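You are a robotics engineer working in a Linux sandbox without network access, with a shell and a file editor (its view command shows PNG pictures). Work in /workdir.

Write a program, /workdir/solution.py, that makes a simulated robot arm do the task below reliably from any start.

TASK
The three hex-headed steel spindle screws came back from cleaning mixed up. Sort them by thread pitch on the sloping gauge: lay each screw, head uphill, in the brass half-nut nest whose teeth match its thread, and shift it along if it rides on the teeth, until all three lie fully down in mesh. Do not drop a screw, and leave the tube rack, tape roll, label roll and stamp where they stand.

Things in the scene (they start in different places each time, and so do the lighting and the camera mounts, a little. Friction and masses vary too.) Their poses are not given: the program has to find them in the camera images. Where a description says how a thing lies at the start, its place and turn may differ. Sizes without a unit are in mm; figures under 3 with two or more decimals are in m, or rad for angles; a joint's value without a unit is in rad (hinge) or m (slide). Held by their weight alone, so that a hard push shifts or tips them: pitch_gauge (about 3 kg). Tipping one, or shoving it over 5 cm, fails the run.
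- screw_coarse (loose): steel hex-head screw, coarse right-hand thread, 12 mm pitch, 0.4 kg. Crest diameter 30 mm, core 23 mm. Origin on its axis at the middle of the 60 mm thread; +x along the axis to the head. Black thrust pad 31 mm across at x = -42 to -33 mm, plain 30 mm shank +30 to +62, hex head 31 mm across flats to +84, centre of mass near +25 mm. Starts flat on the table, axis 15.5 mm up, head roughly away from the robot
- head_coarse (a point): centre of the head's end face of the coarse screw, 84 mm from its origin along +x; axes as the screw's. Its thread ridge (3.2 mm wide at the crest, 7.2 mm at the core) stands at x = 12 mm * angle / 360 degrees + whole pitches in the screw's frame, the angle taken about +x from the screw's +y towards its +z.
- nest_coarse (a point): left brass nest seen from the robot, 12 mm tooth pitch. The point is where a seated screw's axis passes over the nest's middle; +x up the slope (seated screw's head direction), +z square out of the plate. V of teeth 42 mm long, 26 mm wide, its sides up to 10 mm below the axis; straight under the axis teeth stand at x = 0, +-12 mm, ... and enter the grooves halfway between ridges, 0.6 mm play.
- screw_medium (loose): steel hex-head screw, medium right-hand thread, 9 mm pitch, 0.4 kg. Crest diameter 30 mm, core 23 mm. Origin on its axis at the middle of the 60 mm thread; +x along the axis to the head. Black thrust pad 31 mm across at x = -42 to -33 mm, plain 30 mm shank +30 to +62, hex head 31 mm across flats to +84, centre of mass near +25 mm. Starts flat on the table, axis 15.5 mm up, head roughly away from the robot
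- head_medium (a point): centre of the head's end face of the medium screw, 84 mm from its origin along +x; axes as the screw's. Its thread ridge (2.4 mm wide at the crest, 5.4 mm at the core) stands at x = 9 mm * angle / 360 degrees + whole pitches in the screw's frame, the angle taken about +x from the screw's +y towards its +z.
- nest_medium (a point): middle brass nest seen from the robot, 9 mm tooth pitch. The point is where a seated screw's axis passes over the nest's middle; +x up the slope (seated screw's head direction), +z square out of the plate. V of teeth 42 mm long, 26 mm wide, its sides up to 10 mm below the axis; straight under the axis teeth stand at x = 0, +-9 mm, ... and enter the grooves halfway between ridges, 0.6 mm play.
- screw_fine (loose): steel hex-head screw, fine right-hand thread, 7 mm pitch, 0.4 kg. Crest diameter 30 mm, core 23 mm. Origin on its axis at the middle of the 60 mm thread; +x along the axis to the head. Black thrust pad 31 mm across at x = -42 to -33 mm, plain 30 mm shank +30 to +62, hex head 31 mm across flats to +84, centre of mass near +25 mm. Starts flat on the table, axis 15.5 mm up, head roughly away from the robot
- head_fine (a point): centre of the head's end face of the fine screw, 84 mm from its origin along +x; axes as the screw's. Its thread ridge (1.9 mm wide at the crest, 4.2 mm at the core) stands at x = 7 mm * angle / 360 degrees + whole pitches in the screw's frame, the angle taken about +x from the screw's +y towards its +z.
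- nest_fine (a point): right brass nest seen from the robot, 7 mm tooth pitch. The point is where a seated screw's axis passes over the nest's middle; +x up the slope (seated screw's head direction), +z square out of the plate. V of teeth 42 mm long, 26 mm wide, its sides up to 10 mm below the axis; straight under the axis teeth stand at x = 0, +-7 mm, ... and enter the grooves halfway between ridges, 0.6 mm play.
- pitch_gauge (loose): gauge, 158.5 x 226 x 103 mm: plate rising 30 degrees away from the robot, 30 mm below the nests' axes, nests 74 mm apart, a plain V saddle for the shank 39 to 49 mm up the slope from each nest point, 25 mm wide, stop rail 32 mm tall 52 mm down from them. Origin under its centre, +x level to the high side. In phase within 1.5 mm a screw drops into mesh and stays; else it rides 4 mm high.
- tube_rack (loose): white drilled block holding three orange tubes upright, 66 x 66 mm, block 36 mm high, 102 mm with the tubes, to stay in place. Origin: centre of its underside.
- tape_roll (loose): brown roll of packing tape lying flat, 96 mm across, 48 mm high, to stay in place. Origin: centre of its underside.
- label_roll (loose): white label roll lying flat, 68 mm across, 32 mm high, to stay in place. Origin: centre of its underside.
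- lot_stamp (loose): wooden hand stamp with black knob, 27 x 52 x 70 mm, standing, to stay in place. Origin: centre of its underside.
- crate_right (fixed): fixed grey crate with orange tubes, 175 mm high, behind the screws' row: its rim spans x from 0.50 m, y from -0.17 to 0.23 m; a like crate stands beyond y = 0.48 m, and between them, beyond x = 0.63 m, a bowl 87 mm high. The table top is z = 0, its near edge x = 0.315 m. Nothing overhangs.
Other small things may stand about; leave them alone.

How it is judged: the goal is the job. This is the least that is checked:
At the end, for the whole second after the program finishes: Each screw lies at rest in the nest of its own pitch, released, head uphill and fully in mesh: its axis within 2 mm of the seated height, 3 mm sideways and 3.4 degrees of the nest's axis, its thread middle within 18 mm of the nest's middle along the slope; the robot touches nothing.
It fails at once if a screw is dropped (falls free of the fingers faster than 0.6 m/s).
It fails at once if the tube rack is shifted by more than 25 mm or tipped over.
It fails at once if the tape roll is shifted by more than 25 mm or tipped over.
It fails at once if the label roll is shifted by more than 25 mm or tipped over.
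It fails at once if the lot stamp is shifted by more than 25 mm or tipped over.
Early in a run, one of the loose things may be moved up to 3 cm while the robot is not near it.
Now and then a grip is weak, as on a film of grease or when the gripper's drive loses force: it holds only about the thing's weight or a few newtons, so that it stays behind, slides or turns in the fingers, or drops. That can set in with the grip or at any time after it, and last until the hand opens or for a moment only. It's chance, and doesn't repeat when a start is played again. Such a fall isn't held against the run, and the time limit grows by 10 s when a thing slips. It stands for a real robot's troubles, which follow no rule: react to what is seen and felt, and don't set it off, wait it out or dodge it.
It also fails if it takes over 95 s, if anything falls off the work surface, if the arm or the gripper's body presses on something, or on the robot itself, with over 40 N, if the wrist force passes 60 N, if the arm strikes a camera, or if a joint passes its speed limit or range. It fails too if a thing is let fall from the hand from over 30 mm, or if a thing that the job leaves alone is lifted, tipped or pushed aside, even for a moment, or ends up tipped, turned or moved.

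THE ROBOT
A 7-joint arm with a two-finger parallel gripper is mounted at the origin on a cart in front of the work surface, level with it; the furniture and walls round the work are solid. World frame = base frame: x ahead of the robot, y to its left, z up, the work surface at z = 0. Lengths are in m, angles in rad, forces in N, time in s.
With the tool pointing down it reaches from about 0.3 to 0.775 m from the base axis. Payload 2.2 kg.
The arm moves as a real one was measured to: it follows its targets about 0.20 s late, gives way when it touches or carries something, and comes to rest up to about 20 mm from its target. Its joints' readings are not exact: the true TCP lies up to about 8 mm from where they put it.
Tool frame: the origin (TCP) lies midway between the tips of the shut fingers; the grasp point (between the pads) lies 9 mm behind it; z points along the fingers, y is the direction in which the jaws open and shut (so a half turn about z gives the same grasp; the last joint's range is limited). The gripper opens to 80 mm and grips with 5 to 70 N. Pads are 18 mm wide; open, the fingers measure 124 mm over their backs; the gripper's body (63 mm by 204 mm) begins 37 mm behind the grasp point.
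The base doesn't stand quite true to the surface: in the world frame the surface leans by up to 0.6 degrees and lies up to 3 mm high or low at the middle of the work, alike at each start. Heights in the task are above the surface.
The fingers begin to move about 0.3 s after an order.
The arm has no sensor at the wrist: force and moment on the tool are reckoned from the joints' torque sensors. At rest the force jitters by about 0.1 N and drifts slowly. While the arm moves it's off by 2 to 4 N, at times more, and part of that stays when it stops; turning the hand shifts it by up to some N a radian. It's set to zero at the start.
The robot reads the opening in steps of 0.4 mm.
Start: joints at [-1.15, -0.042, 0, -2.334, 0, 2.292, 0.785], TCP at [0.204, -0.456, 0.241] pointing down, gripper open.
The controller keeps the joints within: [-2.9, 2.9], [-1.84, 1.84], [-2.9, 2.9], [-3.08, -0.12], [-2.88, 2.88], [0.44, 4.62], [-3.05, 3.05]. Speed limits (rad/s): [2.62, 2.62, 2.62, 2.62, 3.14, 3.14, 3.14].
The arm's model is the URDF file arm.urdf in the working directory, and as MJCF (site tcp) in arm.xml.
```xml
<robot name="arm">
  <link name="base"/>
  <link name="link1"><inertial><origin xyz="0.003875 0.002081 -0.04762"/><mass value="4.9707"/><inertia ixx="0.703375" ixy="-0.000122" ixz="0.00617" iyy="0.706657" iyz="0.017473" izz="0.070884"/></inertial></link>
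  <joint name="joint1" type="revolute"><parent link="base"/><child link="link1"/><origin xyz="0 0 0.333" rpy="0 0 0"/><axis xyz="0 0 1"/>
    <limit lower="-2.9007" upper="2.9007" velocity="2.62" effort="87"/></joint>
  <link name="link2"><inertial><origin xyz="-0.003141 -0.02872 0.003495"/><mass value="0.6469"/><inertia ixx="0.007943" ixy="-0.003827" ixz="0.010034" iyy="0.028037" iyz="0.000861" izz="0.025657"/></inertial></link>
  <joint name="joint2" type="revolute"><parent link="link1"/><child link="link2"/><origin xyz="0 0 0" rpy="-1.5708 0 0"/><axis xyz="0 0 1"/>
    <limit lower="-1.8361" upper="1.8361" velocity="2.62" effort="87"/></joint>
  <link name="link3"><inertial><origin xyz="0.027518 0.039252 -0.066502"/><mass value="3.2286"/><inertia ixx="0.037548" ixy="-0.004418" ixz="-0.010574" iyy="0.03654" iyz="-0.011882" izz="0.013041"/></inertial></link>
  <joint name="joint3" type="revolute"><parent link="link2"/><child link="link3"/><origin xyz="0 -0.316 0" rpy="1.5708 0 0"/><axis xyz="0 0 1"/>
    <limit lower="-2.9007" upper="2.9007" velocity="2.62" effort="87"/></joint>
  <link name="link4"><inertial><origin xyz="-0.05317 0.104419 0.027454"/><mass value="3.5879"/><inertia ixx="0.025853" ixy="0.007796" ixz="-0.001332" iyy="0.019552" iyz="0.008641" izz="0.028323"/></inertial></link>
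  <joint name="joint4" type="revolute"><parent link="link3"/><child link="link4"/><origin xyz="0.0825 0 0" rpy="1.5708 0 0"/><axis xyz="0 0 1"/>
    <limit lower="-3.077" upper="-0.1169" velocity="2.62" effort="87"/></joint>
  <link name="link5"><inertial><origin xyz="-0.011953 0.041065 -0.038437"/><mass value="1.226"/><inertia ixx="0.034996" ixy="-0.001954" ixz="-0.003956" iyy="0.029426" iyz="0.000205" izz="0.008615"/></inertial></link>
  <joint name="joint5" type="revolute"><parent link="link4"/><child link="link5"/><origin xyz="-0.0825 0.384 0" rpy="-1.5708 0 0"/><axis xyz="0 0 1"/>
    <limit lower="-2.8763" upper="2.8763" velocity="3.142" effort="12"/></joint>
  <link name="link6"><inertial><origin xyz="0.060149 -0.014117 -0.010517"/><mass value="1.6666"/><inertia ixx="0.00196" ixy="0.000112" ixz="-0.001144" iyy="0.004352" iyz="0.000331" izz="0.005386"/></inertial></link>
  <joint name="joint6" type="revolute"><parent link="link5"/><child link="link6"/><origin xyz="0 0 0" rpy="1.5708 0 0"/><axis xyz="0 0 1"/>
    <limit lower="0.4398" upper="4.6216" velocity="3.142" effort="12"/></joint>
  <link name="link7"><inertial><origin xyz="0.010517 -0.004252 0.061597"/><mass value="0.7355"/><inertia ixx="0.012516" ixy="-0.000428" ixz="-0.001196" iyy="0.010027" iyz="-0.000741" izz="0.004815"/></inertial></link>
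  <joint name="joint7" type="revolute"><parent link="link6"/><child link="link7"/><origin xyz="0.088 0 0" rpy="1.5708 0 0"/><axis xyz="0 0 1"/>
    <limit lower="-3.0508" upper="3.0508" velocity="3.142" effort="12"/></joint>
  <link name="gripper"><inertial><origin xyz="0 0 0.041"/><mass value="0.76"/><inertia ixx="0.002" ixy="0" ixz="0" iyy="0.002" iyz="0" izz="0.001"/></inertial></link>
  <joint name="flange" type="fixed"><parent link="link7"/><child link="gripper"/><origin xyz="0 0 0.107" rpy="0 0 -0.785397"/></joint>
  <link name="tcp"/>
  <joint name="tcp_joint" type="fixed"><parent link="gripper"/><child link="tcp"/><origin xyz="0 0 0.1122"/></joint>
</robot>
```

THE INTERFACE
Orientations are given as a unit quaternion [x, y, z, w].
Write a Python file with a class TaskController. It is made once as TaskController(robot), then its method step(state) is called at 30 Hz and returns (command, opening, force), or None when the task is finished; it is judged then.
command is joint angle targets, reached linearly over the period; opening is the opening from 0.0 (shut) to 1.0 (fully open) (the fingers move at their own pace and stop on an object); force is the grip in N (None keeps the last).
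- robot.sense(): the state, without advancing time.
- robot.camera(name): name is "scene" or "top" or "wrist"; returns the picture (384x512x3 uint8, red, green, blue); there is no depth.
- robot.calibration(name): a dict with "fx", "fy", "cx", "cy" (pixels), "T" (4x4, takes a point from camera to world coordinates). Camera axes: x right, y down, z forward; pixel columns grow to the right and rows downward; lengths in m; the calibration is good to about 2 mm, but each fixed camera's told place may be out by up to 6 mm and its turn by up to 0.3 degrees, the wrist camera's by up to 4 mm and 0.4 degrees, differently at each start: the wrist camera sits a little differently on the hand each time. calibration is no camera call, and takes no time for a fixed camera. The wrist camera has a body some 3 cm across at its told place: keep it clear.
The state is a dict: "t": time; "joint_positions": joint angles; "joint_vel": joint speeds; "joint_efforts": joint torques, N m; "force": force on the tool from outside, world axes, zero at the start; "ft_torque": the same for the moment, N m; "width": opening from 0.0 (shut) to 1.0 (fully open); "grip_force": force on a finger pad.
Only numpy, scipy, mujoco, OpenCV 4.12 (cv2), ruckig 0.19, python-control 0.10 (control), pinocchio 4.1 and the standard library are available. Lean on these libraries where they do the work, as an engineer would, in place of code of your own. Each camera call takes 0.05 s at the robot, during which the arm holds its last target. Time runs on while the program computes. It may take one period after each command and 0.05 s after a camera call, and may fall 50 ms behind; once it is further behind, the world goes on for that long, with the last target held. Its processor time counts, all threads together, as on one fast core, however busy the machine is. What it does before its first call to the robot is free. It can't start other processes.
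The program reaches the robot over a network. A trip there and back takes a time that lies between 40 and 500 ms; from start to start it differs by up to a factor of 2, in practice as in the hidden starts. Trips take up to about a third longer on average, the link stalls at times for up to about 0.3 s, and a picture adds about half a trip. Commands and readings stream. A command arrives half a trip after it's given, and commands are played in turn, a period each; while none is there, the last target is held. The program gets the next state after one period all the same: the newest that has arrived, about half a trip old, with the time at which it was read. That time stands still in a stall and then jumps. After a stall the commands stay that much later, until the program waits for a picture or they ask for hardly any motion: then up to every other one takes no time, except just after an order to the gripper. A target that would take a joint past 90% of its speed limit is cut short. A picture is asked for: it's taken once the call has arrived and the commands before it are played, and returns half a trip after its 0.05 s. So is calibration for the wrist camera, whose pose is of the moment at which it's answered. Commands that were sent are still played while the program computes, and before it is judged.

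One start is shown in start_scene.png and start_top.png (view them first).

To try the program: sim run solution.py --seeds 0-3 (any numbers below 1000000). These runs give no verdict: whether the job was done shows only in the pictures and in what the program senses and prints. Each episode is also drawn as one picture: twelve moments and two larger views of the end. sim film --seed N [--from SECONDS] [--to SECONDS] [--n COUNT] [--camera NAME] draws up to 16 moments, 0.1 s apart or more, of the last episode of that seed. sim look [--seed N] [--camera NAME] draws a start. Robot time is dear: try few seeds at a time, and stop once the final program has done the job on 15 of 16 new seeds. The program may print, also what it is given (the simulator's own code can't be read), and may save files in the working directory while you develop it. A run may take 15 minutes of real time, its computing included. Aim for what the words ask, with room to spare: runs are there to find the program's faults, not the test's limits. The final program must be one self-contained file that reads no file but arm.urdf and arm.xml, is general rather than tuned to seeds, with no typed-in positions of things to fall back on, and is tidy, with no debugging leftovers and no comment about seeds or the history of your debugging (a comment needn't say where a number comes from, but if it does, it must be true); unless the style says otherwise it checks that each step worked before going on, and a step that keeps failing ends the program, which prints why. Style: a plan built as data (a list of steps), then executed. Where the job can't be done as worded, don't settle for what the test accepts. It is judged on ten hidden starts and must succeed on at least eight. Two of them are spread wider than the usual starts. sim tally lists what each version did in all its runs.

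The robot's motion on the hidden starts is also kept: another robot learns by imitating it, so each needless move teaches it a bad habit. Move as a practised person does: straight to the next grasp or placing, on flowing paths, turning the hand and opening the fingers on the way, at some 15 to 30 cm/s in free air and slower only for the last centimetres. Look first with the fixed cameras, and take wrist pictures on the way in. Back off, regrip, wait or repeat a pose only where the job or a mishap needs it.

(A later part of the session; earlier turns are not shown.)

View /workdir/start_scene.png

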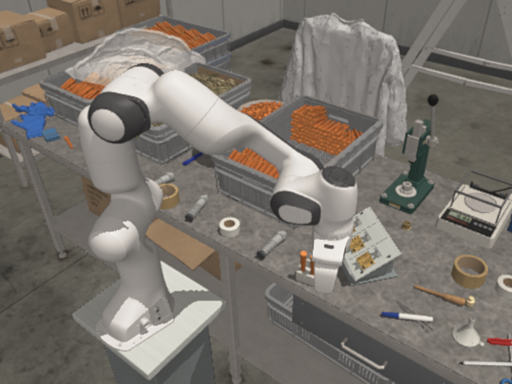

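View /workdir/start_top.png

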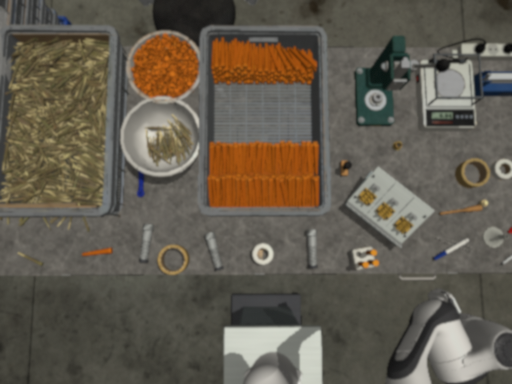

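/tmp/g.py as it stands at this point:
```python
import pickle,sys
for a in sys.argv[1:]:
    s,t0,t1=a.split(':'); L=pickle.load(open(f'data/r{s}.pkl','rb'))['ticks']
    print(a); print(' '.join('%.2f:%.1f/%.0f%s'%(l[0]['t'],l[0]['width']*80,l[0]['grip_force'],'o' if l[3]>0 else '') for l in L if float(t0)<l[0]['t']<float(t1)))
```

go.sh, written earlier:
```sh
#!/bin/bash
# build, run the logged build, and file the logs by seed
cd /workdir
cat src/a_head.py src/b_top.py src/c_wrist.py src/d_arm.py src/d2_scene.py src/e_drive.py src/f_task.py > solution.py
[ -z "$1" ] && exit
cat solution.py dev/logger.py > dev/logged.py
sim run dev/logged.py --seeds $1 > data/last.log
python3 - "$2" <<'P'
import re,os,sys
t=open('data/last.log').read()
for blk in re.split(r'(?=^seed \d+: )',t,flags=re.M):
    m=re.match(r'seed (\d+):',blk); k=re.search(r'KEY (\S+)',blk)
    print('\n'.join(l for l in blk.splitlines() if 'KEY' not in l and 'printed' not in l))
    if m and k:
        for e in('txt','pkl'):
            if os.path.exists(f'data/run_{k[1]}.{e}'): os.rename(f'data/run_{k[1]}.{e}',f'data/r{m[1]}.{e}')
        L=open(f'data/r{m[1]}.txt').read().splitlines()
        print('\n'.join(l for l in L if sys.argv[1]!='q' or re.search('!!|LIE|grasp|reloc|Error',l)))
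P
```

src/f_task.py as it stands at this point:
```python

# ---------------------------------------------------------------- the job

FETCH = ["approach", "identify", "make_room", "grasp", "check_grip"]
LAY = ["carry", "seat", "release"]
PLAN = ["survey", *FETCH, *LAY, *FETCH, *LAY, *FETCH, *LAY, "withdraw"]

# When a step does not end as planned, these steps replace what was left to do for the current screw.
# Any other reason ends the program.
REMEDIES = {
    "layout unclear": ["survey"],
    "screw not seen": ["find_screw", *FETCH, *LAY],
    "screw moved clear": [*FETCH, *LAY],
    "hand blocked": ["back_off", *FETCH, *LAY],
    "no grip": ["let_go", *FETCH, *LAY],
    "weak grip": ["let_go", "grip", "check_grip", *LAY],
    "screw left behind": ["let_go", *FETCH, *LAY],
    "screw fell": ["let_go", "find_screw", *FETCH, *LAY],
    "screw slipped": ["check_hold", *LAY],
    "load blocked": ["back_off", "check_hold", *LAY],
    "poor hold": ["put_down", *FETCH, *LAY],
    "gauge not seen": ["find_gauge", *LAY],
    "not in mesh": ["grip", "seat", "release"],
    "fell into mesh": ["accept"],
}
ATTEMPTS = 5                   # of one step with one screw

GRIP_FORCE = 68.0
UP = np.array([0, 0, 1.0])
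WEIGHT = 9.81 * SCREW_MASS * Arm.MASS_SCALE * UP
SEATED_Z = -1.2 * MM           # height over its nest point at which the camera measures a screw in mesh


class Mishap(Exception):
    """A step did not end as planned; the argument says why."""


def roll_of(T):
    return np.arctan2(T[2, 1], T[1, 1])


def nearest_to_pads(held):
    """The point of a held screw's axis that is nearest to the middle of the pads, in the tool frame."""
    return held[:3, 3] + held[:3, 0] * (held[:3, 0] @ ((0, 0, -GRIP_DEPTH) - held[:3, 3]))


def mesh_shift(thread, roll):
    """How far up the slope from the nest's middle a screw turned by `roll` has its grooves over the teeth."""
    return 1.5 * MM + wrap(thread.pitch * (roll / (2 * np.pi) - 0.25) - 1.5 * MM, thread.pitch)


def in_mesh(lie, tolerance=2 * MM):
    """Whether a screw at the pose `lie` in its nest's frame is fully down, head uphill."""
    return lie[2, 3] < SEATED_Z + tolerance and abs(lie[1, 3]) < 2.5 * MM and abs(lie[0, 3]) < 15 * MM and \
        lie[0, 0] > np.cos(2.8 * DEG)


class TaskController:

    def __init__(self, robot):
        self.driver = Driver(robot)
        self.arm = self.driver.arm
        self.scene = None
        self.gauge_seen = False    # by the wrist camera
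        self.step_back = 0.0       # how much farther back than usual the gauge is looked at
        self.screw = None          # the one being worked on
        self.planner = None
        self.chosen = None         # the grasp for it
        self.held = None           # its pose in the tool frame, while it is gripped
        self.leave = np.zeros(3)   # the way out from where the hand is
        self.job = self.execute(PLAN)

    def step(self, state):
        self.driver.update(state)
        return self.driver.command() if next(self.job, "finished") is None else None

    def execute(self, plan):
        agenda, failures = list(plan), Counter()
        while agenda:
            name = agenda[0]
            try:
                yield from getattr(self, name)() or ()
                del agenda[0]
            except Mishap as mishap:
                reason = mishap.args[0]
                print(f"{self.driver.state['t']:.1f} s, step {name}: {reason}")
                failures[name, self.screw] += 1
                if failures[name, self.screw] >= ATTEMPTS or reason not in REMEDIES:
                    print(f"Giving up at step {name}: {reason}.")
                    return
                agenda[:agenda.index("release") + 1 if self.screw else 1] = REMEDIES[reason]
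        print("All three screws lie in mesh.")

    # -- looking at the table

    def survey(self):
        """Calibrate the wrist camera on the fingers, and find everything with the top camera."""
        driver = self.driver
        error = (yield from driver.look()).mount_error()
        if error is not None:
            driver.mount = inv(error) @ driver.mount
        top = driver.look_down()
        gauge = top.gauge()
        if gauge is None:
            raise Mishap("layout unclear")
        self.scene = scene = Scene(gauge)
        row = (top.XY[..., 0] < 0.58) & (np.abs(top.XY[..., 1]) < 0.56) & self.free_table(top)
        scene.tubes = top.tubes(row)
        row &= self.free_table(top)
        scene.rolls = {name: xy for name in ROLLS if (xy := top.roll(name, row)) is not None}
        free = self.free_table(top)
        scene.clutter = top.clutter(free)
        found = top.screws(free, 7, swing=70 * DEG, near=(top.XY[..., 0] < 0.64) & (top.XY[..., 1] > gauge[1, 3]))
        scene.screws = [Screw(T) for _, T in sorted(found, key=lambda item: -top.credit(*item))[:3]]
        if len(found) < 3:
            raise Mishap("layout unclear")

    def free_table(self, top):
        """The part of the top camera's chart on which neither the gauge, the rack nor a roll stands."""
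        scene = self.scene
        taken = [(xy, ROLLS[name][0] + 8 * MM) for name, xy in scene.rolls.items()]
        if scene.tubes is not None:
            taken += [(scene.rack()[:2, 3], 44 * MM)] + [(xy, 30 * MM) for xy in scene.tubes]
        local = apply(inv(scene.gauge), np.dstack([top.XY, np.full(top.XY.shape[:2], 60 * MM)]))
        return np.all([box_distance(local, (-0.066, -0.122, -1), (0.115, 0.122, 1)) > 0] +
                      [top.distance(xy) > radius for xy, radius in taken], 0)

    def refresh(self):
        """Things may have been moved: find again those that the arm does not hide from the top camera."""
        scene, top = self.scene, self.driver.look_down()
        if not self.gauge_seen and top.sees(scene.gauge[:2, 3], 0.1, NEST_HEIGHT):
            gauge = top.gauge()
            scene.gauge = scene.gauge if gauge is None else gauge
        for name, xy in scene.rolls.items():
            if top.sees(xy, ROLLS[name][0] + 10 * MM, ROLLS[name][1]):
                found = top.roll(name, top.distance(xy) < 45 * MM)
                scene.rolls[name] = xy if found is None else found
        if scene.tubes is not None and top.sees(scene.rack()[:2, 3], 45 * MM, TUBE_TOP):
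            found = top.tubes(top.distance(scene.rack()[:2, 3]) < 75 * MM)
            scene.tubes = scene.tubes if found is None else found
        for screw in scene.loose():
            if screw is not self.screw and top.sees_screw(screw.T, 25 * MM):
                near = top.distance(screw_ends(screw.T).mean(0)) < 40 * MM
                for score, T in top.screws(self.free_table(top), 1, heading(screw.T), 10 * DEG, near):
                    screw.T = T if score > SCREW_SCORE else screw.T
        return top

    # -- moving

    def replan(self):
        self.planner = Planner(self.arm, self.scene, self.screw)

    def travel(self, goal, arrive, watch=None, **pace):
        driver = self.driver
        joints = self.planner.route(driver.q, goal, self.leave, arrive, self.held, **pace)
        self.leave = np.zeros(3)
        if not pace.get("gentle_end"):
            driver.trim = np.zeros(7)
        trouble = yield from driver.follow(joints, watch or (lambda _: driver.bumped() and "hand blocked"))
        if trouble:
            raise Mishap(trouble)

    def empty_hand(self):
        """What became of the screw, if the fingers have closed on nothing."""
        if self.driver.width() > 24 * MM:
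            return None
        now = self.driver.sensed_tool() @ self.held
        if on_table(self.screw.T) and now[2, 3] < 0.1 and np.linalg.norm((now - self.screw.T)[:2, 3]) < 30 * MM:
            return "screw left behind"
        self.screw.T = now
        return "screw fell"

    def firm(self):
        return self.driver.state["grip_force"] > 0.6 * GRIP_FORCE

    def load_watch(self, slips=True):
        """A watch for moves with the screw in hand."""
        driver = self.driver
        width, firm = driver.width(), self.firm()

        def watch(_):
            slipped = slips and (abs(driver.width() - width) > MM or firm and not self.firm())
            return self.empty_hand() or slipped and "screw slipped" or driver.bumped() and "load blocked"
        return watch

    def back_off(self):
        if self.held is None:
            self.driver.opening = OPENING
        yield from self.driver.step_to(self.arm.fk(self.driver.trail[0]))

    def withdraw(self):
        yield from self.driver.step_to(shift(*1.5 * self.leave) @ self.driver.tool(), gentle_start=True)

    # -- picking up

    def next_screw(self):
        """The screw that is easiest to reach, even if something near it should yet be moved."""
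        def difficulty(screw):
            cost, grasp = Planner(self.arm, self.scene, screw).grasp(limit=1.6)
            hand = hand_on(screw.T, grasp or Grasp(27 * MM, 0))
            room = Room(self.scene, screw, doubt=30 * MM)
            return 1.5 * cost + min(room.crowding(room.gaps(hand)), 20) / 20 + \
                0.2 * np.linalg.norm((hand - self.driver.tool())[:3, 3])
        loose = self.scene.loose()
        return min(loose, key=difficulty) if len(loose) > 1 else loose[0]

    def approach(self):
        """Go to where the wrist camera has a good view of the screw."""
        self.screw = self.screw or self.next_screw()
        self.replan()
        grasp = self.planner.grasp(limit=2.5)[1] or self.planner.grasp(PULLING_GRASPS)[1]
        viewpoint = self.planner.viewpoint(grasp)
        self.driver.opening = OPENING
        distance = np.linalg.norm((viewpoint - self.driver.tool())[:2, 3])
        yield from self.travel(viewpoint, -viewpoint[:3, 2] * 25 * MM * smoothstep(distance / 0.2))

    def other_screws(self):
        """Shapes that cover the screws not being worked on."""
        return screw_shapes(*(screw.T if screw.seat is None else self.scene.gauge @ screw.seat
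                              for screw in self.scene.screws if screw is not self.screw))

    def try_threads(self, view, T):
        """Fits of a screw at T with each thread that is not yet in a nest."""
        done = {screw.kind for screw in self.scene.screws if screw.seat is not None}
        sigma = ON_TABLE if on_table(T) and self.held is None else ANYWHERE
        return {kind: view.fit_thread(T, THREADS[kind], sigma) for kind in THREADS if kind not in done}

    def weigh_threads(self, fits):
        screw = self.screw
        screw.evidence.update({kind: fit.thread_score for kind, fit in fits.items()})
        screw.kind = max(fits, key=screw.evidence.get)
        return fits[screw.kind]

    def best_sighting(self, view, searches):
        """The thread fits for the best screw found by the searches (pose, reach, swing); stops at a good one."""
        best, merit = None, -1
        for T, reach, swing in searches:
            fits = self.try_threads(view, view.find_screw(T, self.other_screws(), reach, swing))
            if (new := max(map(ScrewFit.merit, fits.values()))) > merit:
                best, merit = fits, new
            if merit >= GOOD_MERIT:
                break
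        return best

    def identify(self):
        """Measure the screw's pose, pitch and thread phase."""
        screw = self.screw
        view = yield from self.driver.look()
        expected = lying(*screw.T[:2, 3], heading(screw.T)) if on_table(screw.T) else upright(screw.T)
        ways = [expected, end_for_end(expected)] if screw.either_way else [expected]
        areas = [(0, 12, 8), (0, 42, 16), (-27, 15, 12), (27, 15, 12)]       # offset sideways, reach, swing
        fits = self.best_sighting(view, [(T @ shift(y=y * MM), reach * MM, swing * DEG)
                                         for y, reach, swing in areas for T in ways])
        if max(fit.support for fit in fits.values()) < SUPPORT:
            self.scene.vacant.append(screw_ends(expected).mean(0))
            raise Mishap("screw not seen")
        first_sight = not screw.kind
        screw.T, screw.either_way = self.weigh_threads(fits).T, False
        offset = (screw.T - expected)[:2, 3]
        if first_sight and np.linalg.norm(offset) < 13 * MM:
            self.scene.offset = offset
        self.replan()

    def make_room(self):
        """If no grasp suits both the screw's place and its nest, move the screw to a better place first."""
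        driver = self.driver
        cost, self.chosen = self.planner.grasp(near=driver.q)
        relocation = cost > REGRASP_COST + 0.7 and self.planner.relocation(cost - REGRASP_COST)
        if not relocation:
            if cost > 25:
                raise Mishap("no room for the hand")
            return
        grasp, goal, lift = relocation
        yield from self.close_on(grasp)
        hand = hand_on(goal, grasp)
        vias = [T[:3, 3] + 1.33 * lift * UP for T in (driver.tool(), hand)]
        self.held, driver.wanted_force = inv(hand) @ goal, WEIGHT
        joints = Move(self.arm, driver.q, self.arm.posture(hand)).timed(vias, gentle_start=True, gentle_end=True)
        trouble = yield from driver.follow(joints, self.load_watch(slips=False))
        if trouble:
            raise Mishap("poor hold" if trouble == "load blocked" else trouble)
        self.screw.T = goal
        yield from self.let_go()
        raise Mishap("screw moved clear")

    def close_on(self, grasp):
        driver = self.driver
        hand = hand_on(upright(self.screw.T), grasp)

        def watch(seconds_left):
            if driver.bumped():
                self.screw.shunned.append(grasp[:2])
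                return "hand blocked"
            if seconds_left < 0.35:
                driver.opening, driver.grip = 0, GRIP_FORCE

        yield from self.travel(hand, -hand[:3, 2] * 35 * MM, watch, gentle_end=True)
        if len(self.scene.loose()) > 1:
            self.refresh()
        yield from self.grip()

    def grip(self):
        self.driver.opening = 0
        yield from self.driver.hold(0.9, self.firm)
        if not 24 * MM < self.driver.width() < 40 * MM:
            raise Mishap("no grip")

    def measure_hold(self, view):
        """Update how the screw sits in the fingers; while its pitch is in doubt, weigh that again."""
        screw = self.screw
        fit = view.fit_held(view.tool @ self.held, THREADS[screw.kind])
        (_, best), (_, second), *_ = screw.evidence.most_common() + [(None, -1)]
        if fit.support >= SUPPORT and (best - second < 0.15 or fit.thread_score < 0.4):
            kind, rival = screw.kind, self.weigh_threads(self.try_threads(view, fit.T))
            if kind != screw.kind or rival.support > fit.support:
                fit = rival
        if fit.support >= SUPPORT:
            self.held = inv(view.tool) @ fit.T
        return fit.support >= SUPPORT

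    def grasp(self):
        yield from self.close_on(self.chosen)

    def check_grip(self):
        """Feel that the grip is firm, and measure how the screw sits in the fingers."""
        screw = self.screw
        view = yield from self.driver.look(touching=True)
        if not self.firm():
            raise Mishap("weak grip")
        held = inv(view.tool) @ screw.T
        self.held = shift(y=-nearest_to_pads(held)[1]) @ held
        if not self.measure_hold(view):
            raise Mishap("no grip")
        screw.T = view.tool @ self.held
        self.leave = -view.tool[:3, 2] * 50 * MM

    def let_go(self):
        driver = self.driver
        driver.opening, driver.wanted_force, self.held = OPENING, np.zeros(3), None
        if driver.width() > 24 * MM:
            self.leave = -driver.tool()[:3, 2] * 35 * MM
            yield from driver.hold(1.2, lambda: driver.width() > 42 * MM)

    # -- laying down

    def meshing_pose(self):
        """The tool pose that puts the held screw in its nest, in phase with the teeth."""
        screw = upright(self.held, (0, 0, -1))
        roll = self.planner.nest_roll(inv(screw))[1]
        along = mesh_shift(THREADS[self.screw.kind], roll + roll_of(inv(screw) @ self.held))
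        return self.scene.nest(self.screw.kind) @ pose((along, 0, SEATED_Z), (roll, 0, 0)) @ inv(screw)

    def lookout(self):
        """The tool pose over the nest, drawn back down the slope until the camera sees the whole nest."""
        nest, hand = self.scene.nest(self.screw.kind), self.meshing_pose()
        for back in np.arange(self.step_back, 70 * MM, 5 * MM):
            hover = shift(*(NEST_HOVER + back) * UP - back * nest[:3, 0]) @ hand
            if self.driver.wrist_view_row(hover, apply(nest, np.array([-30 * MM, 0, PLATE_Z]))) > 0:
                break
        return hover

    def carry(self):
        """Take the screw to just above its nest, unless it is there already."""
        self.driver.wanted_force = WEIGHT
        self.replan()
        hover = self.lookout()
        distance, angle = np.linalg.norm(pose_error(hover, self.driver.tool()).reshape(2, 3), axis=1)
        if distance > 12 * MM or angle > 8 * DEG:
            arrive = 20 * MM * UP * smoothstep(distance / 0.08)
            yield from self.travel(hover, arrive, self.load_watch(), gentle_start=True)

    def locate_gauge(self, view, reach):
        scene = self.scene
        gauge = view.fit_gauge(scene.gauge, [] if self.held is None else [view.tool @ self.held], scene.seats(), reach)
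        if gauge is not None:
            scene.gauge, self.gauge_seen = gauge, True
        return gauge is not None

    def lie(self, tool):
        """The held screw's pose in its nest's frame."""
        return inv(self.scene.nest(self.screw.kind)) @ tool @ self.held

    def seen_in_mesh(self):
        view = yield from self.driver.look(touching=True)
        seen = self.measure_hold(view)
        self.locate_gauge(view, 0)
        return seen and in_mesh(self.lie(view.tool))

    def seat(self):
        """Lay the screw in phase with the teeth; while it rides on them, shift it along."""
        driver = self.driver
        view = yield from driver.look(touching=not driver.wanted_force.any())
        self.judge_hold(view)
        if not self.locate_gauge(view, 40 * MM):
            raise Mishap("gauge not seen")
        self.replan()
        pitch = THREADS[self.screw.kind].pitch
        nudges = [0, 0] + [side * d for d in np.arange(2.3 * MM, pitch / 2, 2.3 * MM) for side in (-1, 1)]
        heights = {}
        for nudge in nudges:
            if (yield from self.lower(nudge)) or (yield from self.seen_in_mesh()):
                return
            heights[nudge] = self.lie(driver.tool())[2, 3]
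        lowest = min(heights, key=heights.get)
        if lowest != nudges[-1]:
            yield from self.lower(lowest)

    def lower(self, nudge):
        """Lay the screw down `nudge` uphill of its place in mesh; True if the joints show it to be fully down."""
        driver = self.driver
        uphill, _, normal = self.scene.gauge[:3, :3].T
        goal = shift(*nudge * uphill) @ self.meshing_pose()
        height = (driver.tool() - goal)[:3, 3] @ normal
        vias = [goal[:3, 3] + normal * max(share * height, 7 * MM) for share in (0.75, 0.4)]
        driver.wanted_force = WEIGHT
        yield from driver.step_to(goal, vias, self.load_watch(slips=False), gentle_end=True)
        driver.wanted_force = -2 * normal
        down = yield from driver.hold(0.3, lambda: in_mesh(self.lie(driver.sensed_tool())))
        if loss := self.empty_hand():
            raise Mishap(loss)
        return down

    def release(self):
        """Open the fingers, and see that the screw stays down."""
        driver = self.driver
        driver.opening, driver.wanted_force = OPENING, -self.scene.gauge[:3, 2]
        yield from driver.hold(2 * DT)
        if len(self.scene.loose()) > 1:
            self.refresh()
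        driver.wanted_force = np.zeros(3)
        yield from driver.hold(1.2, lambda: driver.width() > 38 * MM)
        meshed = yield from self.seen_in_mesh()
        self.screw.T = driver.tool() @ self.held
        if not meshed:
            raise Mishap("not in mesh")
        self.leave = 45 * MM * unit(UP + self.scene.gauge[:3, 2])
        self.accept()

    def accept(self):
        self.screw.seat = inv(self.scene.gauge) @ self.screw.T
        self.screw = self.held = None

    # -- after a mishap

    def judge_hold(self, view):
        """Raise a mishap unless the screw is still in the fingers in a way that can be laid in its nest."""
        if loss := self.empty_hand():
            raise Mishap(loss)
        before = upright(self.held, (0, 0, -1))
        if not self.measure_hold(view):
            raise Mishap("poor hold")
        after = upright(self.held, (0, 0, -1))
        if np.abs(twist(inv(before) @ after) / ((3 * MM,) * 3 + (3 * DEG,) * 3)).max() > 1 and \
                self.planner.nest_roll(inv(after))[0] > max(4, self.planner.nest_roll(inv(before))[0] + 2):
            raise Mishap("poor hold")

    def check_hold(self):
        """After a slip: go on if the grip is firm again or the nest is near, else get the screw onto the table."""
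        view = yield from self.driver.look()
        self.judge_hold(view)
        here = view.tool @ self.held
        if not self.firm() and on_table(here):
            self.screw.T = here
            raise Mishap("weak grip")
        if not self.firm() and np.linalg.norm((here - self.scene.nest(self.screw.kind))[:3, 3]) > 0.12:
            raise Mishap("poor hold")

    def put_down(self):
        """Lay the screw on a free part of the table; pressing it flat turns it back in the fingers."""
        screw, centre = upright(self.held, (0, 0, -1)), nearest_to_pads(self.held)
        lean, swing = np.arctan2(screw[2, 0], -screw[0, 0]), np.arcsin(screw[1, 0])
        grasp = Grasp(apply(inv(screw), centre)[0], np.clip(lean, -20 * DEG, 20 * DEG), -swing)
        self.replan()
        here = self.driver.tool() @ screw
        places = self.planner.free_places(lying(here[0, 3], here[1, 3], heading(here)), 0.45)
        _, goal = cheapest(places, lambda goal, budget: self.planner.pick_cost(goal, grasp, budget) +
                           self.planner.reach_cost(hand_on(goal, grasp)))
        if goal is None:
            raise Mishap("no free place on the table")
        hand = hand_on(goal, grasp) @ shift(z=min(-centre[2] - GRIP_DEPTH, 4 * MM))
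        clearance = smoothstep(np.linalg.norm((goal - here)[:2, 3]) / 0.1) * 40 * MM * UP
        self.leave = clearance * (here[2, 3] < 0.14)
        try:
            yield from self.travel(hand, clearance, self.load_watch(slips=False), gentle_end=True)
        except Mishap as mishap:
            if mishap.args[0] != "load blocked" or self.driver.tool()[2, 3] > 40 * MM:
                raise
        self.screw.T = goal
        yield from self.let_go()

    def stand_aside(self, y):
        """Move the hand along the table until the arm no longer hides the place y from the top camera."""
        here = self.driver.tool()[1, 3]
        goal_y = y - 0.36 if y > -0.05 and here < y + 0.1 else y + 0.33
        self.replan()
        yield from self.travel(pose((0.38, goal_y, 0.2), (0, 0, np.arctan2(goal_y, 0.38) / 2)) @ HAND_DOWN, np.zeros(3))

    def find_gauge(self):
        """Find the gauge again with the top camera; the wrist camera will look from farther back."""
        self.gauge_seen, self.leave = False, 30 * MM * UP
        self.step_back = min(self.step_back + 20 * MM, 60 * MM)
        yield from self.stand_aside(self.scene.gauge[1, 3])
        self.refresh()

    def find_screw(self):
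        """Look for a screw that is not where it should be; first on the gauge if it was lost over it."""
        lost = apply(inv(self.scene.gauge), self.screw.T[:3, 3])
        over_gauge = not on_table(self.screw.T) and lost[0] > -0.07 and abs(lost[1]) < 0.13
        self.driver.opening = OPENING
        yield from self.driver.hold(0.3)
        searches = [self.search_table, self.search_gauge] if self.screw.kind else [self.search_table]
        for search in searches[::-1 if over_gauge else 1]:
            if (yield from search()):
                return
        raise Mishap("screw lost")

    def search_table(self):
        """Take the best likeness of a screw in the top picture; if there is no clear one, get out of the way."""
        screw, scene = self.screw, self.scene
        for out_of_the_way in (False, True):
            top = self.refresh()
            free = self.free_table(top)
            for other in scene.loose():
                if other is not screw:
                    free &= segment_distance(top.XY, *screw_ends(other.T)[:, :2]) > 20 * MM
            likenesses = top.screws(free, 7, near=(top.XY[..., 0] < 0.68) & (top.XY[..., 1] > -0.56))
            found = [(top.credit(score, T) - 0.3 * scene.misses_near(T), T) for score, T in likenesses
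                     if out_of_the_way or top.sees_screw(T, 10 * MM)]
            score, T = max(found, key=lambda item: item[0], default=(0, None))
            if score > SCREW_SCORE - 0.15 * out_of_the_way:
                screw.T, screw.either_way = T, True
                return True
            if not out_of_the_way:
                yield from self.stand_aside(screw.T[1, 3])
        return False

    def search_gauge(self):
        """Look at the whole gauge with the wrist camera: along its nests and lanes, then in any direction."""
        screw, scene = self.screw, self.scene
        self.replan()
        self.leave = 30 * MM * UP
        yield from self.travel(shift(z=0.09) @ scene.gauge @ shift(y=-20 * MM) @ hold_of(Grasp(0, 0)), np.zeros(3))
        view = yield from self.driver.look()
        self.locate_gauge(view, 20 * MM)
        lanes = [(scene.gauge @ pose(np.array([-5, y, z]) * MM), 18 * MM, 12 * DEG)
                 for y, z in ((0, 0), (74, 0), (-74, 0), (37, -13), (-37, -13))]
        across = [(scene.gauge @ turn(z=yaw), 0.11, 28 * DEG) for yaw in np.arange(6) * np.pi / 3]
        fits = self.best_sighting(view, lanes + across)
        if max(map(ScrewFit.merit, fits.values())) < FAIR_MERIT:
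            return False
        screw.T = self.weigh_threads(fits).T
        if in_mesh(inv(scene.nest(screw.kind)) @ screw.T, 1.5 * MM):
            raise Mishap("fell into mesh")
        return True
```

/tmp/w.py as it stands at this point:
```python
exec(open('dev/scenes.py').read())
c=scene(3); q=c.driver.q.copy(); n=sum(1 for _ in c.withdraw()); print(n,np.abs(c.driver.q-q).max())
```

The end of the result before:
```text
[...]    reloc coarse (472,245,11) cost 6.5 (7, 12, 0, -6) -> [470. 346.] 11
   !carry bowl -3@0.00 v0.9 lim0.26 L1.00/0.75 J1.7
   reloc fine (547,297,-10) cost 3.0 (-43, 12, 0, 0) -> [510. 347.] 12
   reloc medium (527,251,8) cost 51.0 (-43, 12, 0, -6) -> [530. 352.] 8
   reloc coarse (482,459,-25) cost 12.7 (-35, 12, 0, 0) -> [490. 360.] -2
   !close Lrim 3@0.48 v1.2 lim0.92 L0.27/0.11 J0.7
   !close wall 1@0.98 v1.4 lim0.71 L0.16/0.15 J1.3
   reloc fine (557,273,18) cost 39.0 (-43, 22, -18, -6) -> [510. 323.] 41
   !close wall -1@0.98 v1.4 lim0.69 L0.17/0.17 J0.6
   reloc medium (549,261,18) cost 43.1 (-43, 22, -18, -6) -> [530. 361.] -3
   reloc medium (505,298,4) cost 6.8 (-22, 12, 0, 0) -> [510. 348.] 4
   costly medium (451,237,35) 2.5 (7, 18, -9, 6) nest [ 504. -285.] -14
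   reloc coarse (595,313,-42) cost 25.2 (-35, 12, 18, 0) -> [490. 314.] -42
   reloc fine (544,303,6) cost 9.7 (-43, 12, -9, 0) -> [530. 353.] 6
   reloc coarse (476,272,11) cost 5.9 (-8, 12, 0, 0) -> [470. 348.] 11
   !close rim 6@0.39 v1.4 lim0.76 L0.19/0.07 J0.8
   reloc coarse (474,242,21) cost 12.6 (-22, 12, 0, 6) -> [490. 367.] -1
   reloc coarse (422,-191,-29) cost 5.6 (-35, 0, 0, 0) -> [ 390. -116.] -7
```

```bash
cd /workdir && dev/go.sh 107,104,212 q
```

```text

seed 107: ran (42.95 s, 3.28 s of it while the program computed)
  peaks (forces smoothed over 0.04 s; joint_speed as a share of its limit): {'wrist_N': 6.3, 'joint_speed': 0.57}
  4.1 grasp w 50.1 F 0 ((27, 0, 0, 0), 'medium', array([399. , 167.5]))
     LIE seen medium True [-3.1  0.3 -1.3] ang [-0.3  0.2] phase err -0.6
 14.2 grasp w 50.1 F 0 ((7, 10, 0, 0), 'fine', array([412.1, -45. ]))
     LIE seen fine True [-2.6  0.1  0.6] ang [-0.9  1.7] phase err -0.9
     reloc ((-43, 22, 0, 0), array([530. , 360.4]), -18, 0.012) cpu 0.42
!! 31.2 s, step make_room: screw moved clear
 33.1 grasp w 50.1 F 0 ((39, 0, 0, 0), 'coarse', array([528.6, 361.1]))
     LIE seen coarse True [-3.4  0.3 -1.7] ang [-0.3  0.2] phase err -0.5
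!! All three screws lie in mesh.
seed 104: ran (41.32 s, 2.97 s of it while the program computed)
  peaks (forces smoothed over 0.04 s; joint_speed as a share of its limit): {'wrist_N': 6.53, 'joint_speed': 0.45}
  4.5 grasp w 50.1 F 0 ((27, 0, 0, 0), 'medium', array([391.7, -67.7]))
     LIE seen medium True [-2.9 -0.  -1.6] ang [-0.1  0.4] phase err -0.5
     reloc ((-22, 12, 0, 0), array([490. , 361.8]), 5, 0.012) cpu 0.29
!! 18.8 s, step make_room: screw moved clear
 20.1 grasp w 50.1 F 0 ((27, 0, 0, 0), 'fine', array([488.6, 363.1]))
     LIE seen fine True [-2.6  0.  -1.3] ang [-0.3  0.4] phase err -0.7
     reloc None cpu 0.16
 31.2 grasp w 50.1 F 0 ((7, 0, -18, 0), 'coarse', array([407.9, 157.1]))
     LIE seen coarse True [-3.3 -0.8  0.5] ang [-0.  -0.1] phase err -0.6
     LIE seen coarse True [-2.9 -0.2 -1.7] ang [-0.2  1.1] phase err -0.1
!! All three screws lie in mesh.
seed 212: ran (35.23 s, 1.84 s of it while the program computed)
  peaks (forces smoothed over 0.04 s; joint_speed as a share of its limit): {'wrist_N': 5.92, 'joint_speed': 0.45}
seed 104 drawn, picture: /workdir/pics/film_121_104.png
seed 107 drawn, picture: /workdir/pics/film_121_107.png
seed 212 drawn, picture: /workdir/pics/film_121_212.png
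3 run
  4.5 grasp w 50.1 F 0 ((17, 0, 0, -6), 'medium', array([ 404.3, -100.1]))
     LIE seen medium True [-2.8  0.3 -1.4] ang [-0.3  1.2] phase err -0.6
 14.1 grasp w 50.1 F 0 ((27, 0, 0, 6), 'coarse', array([386.9, 198.4]))
     LIE seen coarse True [-3.9  0.1 -1.6] ang [-0.1  0.6] phase err -0.8
 24.6 grasp w 50.1 F 0 ((17, 10, -18, 0), 'fine', array([502.2, 319.2]))
     LIE seen fine True [-2.2 -0.2 -0.9] ang [0.1 0.3] phase err -0.3
!! All three screws lie in mesh.
```

```bash
cd /workdir && cat > /tmp/e.py <<'EOF'
exec(open('dev/ed.py').read())
e=Ed('f_task.py')
e.between('''    """Whether a screw at the pose `lie`''','''class TaskController''','''    """Whether a screw at the pose `lie` in its nest's frame is fully down, head uphill. Its height is taken at
    the thread's lower end, which the camera sees best and which rises most when the screw rides."""
    height = lie[2, 3] - THREAD_END * lie[2, 0]
    return height < SEATED_Z + tolerance and abs(lie[1, 3]) < 2.5 * MM and abs(lie[0, 3]) < 15 * MM and \\
        lie[0, 0] > np.cos(2.8 * DEG)


''')
e.save()
EOF
python3 /tmp/e.py; dev/go.sh 206,214 q
```

```text

seed 206: ran (45.45 s, 2.99 s of it while the program computed)
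  peaks (forces smoothed over 0.04 s; joint_speed as a share of its limit): {'wrist_N': 6.1, 'joint_speed': 0.5}
  4.5 grasp w 50.1 F 0 ((27, -12, 0, 0), 'fine', array([ 385.9, -147. ]))
     LIE seen fine True [-2.3  0.4 -1.2] ang [-0.  0.] phase err -0.5
 14.4 grasp w 50.1 F 0 ((27, 10, 0, 0), 'medium', array([403.3, 107.1]))
     LIE seen medium True [-2.8  0.3 -1.4] ang [-0.5  0.8] phase err 0.1
     reloc ((-43, 22, -18, -6), array([510. , 342.6]), 42, 0.012) cpu 0.42
!! 30.6 s, step make_room: screw moved clear
 32.5 grasp w 50.1 F 0 ((27, 0, 0, 0), 'coarse', array([508.4, 340.4]))
!! 34.2 s, step check_grip: weak grip
!! 35.7 s, step check_grip: weak grip
     LIE seen coarse True [-3.6  0.4 -2.5] ang [-0.1  0.2] phase err -0.4
!! All three screws lie in mesh.
seed 214: ran (45.4 s, 4.12 s of it while the program computed)
  peaks (forces smoothed over 0.04 s; joint_speed as a share of its limit): {'wrist_N': 7.14, 'joint_speed': 0.63}
seed 206 drawn, picture: /workdir/pics/film_123_206.png
seed 214 drawn, picture: /workdir/pics/film_123_214.png
2 run
  4.2 grasp w 50.1 F 0 ((27, 0, 0, 0), 'medium', array([391.1,  16.5]))
     LIE seen medium True [-3.1 -0.1 -1.7] ang [-0.   0.4] phase err -0.5
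 14.8 grasp w 50.1 F 0 ((7, 10, -18, 6), 'fine', array([457.6, 244.1]))
     LIE seen fine True [-1.5  0.2 -2.2] ang [-0.1  1.3] phase err 0.1
     reloc ((-35, 12, 18, 6), array([390. , 466.1]), -21, 0.012) cpu 0.49
!! 33.5 s, step make_room: screw moved clear
 35.1 grasp w 50.1 F 0 ((39, 0, 0, -6), 'coarse', array([390.7, 467. ]))
     LIE seen coarse True [-3.3  0.  -1.6] ang [-0.3  0.7] phase err -0.7
!! All three screws lie in mesh.
```

```bash
cd /workdir && python3 /tmp/g.py 206:33.8:37.4
```

```text
206:33.8:37.4
33.83:40.1/0 33.87:36.6/0 33.90:33.5/0 33.93:30.5/1 33.97:28.5/68 34.00:28.5/68 34.03:28.5/68o 34.25:28.9/32o 34.28:28.9/32o 34.32:28.9/32o 34.35:28.9/32o 34.38:28.9/32o 34.42:28.9/32o 34.45:28.9/32o 34.48:28.9/32o 34.52:28.9/32o 34.55:28.9/32o 34.58:28.9/32o 34.62:29.3/9o 34.65:30.8/0o 34.68:33.5/0o 34.72:36.6/0o 34.75:39.7/0o 34.78:42.8/0 34.82:45.9/0 34.85:48.2/0 34.88:49.0/0 34.92:49.4/0 34.95:49.7/0 34.98:49.7/0 35.02:50.1/0 35.05:50.1/0 35.08:50.1/0 35.12:50.1/0 35.15:50.1/0 35.18:49.7/0 35.22:48.2/0 35.25:45.9/0 35.28:43.2/0 35.32:40.1/0 35.35:36.6/0 35.38:33.5/0 35.42:30.5/0 35.45:28.5/68 35.48:28.5/68 35.52:28.5/68o 35.73:28.9/20o 35.76:28.9/20o 35.79:28.9/20o 35.83:28.9/20o 35.86:28.9/20o 35.89:28.9/20o 35.92:28.9/20o 35.96:28.9/20o 35.99:28.9/20o 36.02:28.9/20o 36.06:28.9/20o 36.09:29.7/5o 36.12:31.2/0o 36.16:33.9/0o 36.19:36.6/0o 36.23:39.7/0o 36.26:43.2/0 36.29:46.3/0 36.33:48.2/0 36.36:49.0/0 36.39:49.4/0 36.42:49.7/0 36.46:49.7/0 36.49:50.1/0 36.52:50.1/0 36.56:50.1/0 36.59:50.1/0 36.62:50.1/0 36.66:49.7/0 36.69:48.2/0 36.73:45.9/0 36.76:43.2/0 36.79:40.1/0 36.83:36.6/0 36.86:33.5/0 36.89:30.5/0 36.92:28.5/68 36.96:28.5/68 36.99:28.5/68 37.30:28.5/68 37.33:28.5/68 37.37:28.5/68
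```

```bash
cd /workdir && dev/go.sh; diff dev/sol_v8.py solution.py | grep '^>' | cut -c3-; awk 'length>120' solution.py; python3 - <<'EOF'
import ast,re,collections
s=open('solution.py').read(); t=ast.parse(s)
words=collections.Counter(re.findall(r'[A-Za-z_]\w*',s)); defs=set()
for n in ast.walk(t):
    if isinstance(n,(ast.FunctionDef,ast.ClassDef)): defs.add(n.name)
    if isinstance(n,ast.Name) and isinstance(n.ctx,ast.Store): defs.add(n.id)
    if isinstance(n,ast.alias): defs.add(n.asname or n.name)
print('once',[d for d in defs if words[d]<2])
for f in ast.walk(t):
    if isinstance(f,ast.FunctionDef):
        loads={n.id for n in ast.walk(f) if isinstance(n,ast.Name) and isinstance(n.ctx,ast.Load)}
        st={n.id for n in ast.walk(f) if isinstance(n,ast.Name) and isinstance(n.ctx,ast.Store)}|{a.arg for a in f.args.args}
        if st-loads-{'_','self'}: print(f.name,st-loads-{'_','self'})
EOF
```

```text
def table_floor(xy):
    """Where on the table the axis of a lying screw can be."""
    points = np.dstack([xy, np.full(xy.shape[:2], PAD_R)])
    return np.all([box_distance(points, *box) > PAD_R for box in FIXTURES], 0) & (xy[..., 0] > TABLE_EDGE)


    FLOOR = table_floor(XY)
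        self.behind_arm = np.zeros(self.grey.shape, np.float32)
            cv2.circle(self.behind_arm, view.project(centre).astype(int), int(size), 1, -1)
        self.hidden = self.behind_arm.copy()
        for low, high in FIXTURES:
            corners = view.project(grid(*zip(low, high)))
            cv2.fillConvexPoly(self.hidden, cv2.convexHull(corners.astype(np.int32)), 1)
    def sees_screw(self, T, margin):
        return all(self.sees(end, margin, PAD_R) for end in screw_ends(T)[:, :2])

    def credit(self, score, T):
        """A score from `screws`, made up for the part of a screw at T that is hidden."""
        axis = np.linspace(*screw_ends(T), 9)
        return max(score, min(score + 0.3 * sample(self.hidden, self.view.project(axis)).mean(), SCREW_SCORE))

        starts = near & free & self.FLOOR & (raised > 0.02) & (raised > maximum_filter(raised, 3) - 0.03)
        starts &= self.at(self.behind_arm, height) < 0.5
        unlikely = np.maximum(~free, 0.4 * ~self.FLOOR + 0.1 * ~self.open_table(height))
        chart = cv2.merge([grey, unlikely.astype(np.float32)])
FAIR_MERIT = 1.0               # a fit this good is a screw's, not that of a plain straight edge
            """Poses to fit from, each with the gain in merit that it takes to believe the result."""
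            yield self.search_screw(T, frame, [(near, MM, thread)]), 0.03
                yield shift(*depth * unit(T[:3, 3] - self.eye)) @ best.T, 0.03
                yield self.fit_thread(found, thread, ANYWHERE).T, 0.08
                yield self.search_screw(found, frame, [(near, MM, thread)]), 0.08
        for start, gain in starts():
            best = rival if rival.merit() > best.merit() + gain else best
    RAIL = grid([-58, -52], [-113, 113], [-30, 2]) * MM
        hiding = hiding + [apply(T, self.RAIL)]
    # The joints' ranges; the third is kept narrower than it is, so that the elbow stays up.
    LOW = np.array([-2.9, -1.84, -1.4, -3.08, -2.88, 0.44, -3.05])
    HIGH = np.array([2.9, 1.84, 1.4, -0.12, 2.88, 4.62, 3.05])
            give = 1 / (weight + 0.5 + 25 * (above + below))
        joints = np.clip(path(np.interp(ticks, clock, u)), Arm.LOW + 0.05, Arm.HIGH - 0.05)
        return gaussian_filter1d(joints, 0.9, 0, mode="nearest")
    def misses_near(self, T):
        return sum(np.linalg.norm(screw_ends(T).mean(0) - place) < 20 * MM for place in self.vacant)

def tip_snag(hand):
    """A cost for finger tips that would land on the brass or the saddle; `hand` is in the nest's frame."""
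    x, y, z = apply(hand, grid(span(9, 3), [-14, 14], [0]) * MM).T / MM
    over = ((np.abs(x) < 23) | (np.abs(x - 44) < 7)) * np.clip((14 - np.abs(y)) / 1.5, 0, 1)
    return np.max(over * np.maximum(-10 - z, 0)) ** 2


    def reach_cost(self, hand, near=None):
        """A cost for a pose that the arm reaches only awkwardly, not at all, or far from the joint angles `near`."""
        margin = np.minimum(q - Arm.LOW, Arm.HIGH - q).min()
        missed = np.abs(pose_error(hand, self.arm.fk(q))).max() > MM or margin < 0.06
        awkward = 5 * max(0, 0.2 - margin) + 2 * max(0, abs(q[2]) - 0.9) + 0.5 * (q[6] > 1.5)
        far = 0 if near is None else max(0, np.abs(q - near).max() - 0.6)
        return 100 * missed + awkward + 0.7 * far + self.room.crowding(self.room.gaps(None, joints=q))
            hand = nest @ pose((2 * MM, 0, 0), (roll, 0, 0)) @ hold
            return self.room.crowding(gaps) + tip_snag(turn(x=roll) @ hold)

        nest = self.scene.nest(self.screw.kind)
        return total + self.reach_cost(nest @ turn(x=roll) @ hold), roll
    def grasp(self, options=CARRYING_GRASPS, limit=np.inf, near=None):
            return total + (self.reach_cost(hand_on(T, grasp), near) if total < budget else 0)
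        for lean, along, swing, back in itertools.product(
                {grasp.lean, min(grasp.lean, 10 * DEG), 0}, {grasp.along, 27 * MM}, (0, -12 * DEG, 12 * DEG),
                PICK_HOVER + np.array([0, 25, 50, 80, 110]) * MM):
            hand = hand_on(T, Grasp(along, lean, grasp.swing + swing, grasp.roll)) @ shift(z=-back)
                            3 * abs(along - grasp.along) + 2 * abs(swing), hand))
        final, joints = hand_on(T, grasp) @ shift(z=-25 * MM), self.arm.posture(hand_on(T, grasp))
        def cost(hand, budget):
            total = self.room.crowding(np.min(gaps, 0))
            return total + (self.reach_cost(hand, joints) if total < budget else 0)
        return cheapest(sorted(options, key=lambda option: option[0]), cost)[1]
            urgency = np.interp(found, (-4 * MM, 0, Room.RANGE), (50, 15, 1))
            lack = np.maximum(np.minimum(wanted, Room.RANGE) - found, 0) * urgency
    """Whether a screw at the pose `lie` in its nest's frame is fully down, head uphill. Its height is taken at
    the thread's lower end, which the camera sees best and which rises most when the screw rides."""
    height = lie[2, 3] - THREAD_END * lie[2, 0]
    return height < SEATED_Z + tolerance and abs(lie[1, 3]) < 2.5 * MM and abs(lie[0, 3]) < 15 * MM and \
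        found = top.screws(free, 7, swing=70 * DEG, near=(top.XY[..., 0] < 0.64) & (top.XY[..., 1] > gauge[1, 3]))
        scene.screws = [Screw(T) for _, T in sorted(found, key=lambda item: -top.credit(*item))[:3]]
            if screw is not self.screw and top.sees_screw(screw.T, 25 * MM):
                near = top.distance(screw_ends(screw.T).mean(0)) < 40 * MM
        cost, self.chosen = self.planner.grasp(near=driver.q)
        _, goal = cheapest(places, lambda goal, budget: self.planner.pick_cost(goal, grasp, budget) +
                           self.planner.reach_cost(hand_on(goal, grasp)))
        searches = [self.search_table, self.search_gauge] if self.screw.kind else [self.search_table]
        for search in searches[::-1 if over_gauge else 1]:
            likenesses = top.screws(free, 7, near=(top.XY[..., 0] < 0.68) & (top.XY[..., 1] > -0.56))
            found = [(top.credit(score, T) - 0.3 * scene.misses_near(T), T) for score, T in likenesses
                     if out_of_the_way or top.sees_screw(T, 10 * MM)]
        if max(map(ScrewFit.merit, fits.values())) < FAIR_MERIT:
once []
```

```bash
cd /workdir && sed -i 's/"""A score from `screws`, made up for the part of a screw at T that is hidden."""/"""A score from `screws`, with allowance for the part of a screw at T that is hidden."""/' src/b_top.py && dev/go.sh && cat > /tmp/w.py <<'EOF'
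exec(open('dev/scenes.py').read())
for k in (3,107,214,205):
    c=scene(k); c.screw=s=c.scene.screws[2]; T=s.T; s.T=lying(.42,0,0)@shift(z=.15); c.scene.vacant.append(np.array([.4,.1,.015])); s.kind='fine'
    n=sum(1 for _ in c.find_screw()); print(k,n,(s.T-T)[:3,3]*1000)
    c.held=inv(hold_of(Grasp(.027,0))); c.driver.state['width']=28.5/80; c.driver.state['grip_force']=68; c.driver.q=c.arm.posture(pose((.42,0,.2))@HAND_DOWN)
    print(sum(1 for _ in c.put_down()),s.T[:3,3]*1000)
EOF
python3 /tmp/w.py; md5sum solution.py; sim run solution.py --seeds 108-111
```

```text
3 9 [0. 0. 0.]
87 [390.  75.  16.]
107 108 [0. 0. 0.]
91 [ 410. -125.   16.]
214 108 [0. 0. 0.]
87 [390. -75.  16.]
205 9 [ 48. -26.   0.]
87 [410.  75.  16.]
9fa3adf4bbb38a68f34410dc6093c46c  solution.py
seed 108: ran (35.92 s, 2.42 s of it while the program computed)
  peaks (forces smoothed over 0.04 s; joint_speed as a share of its limit): {'wrist_N': 7.1, 'joint_speed': 0.45}
  printed:
    All three screws lie in mesh.
seed 109: ran (33.98 s, 2.04 s of it while the program computed)
  peaks (forces smoothed over 0.04 s; joint_speed as a share of its limit): {'wrist_N': 6.01, 'joint_speed': 0.7}
  printed:
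    All three screws lie in mesh.
seed 110: ran (37.2 s, 1.92 s of it while the program computed)
  peaks (forces smoothed over 0.04 s; joint_speed as a share of its limit): {'wrist_N': 6.67, 'joint_speed': 0.55}
  printed:
    28.3 s, step check_grip: weak grip
    All three screws lie in mesh.
seed 111: ran (34.31 s, 1.41 s of it while the program computed)
  peaks (forces smoothed over 0.04 s; joint_speed as a share of its limit): {'wrist_N': 5.41, 'joint_speed': 0.48}
  printed:
    All three screws lie in mesh.
seed 108 drawn, picture: /workdir/pics/film_127_108.png
seed 109 drawn, picture: /workdir/pics/film_127_109.png
seed 110 drawn, picture: /workdir/pics/film_127_110.png
seed 111 drawn, picture: /workdir/pics/film_127_111.png
4 run
```

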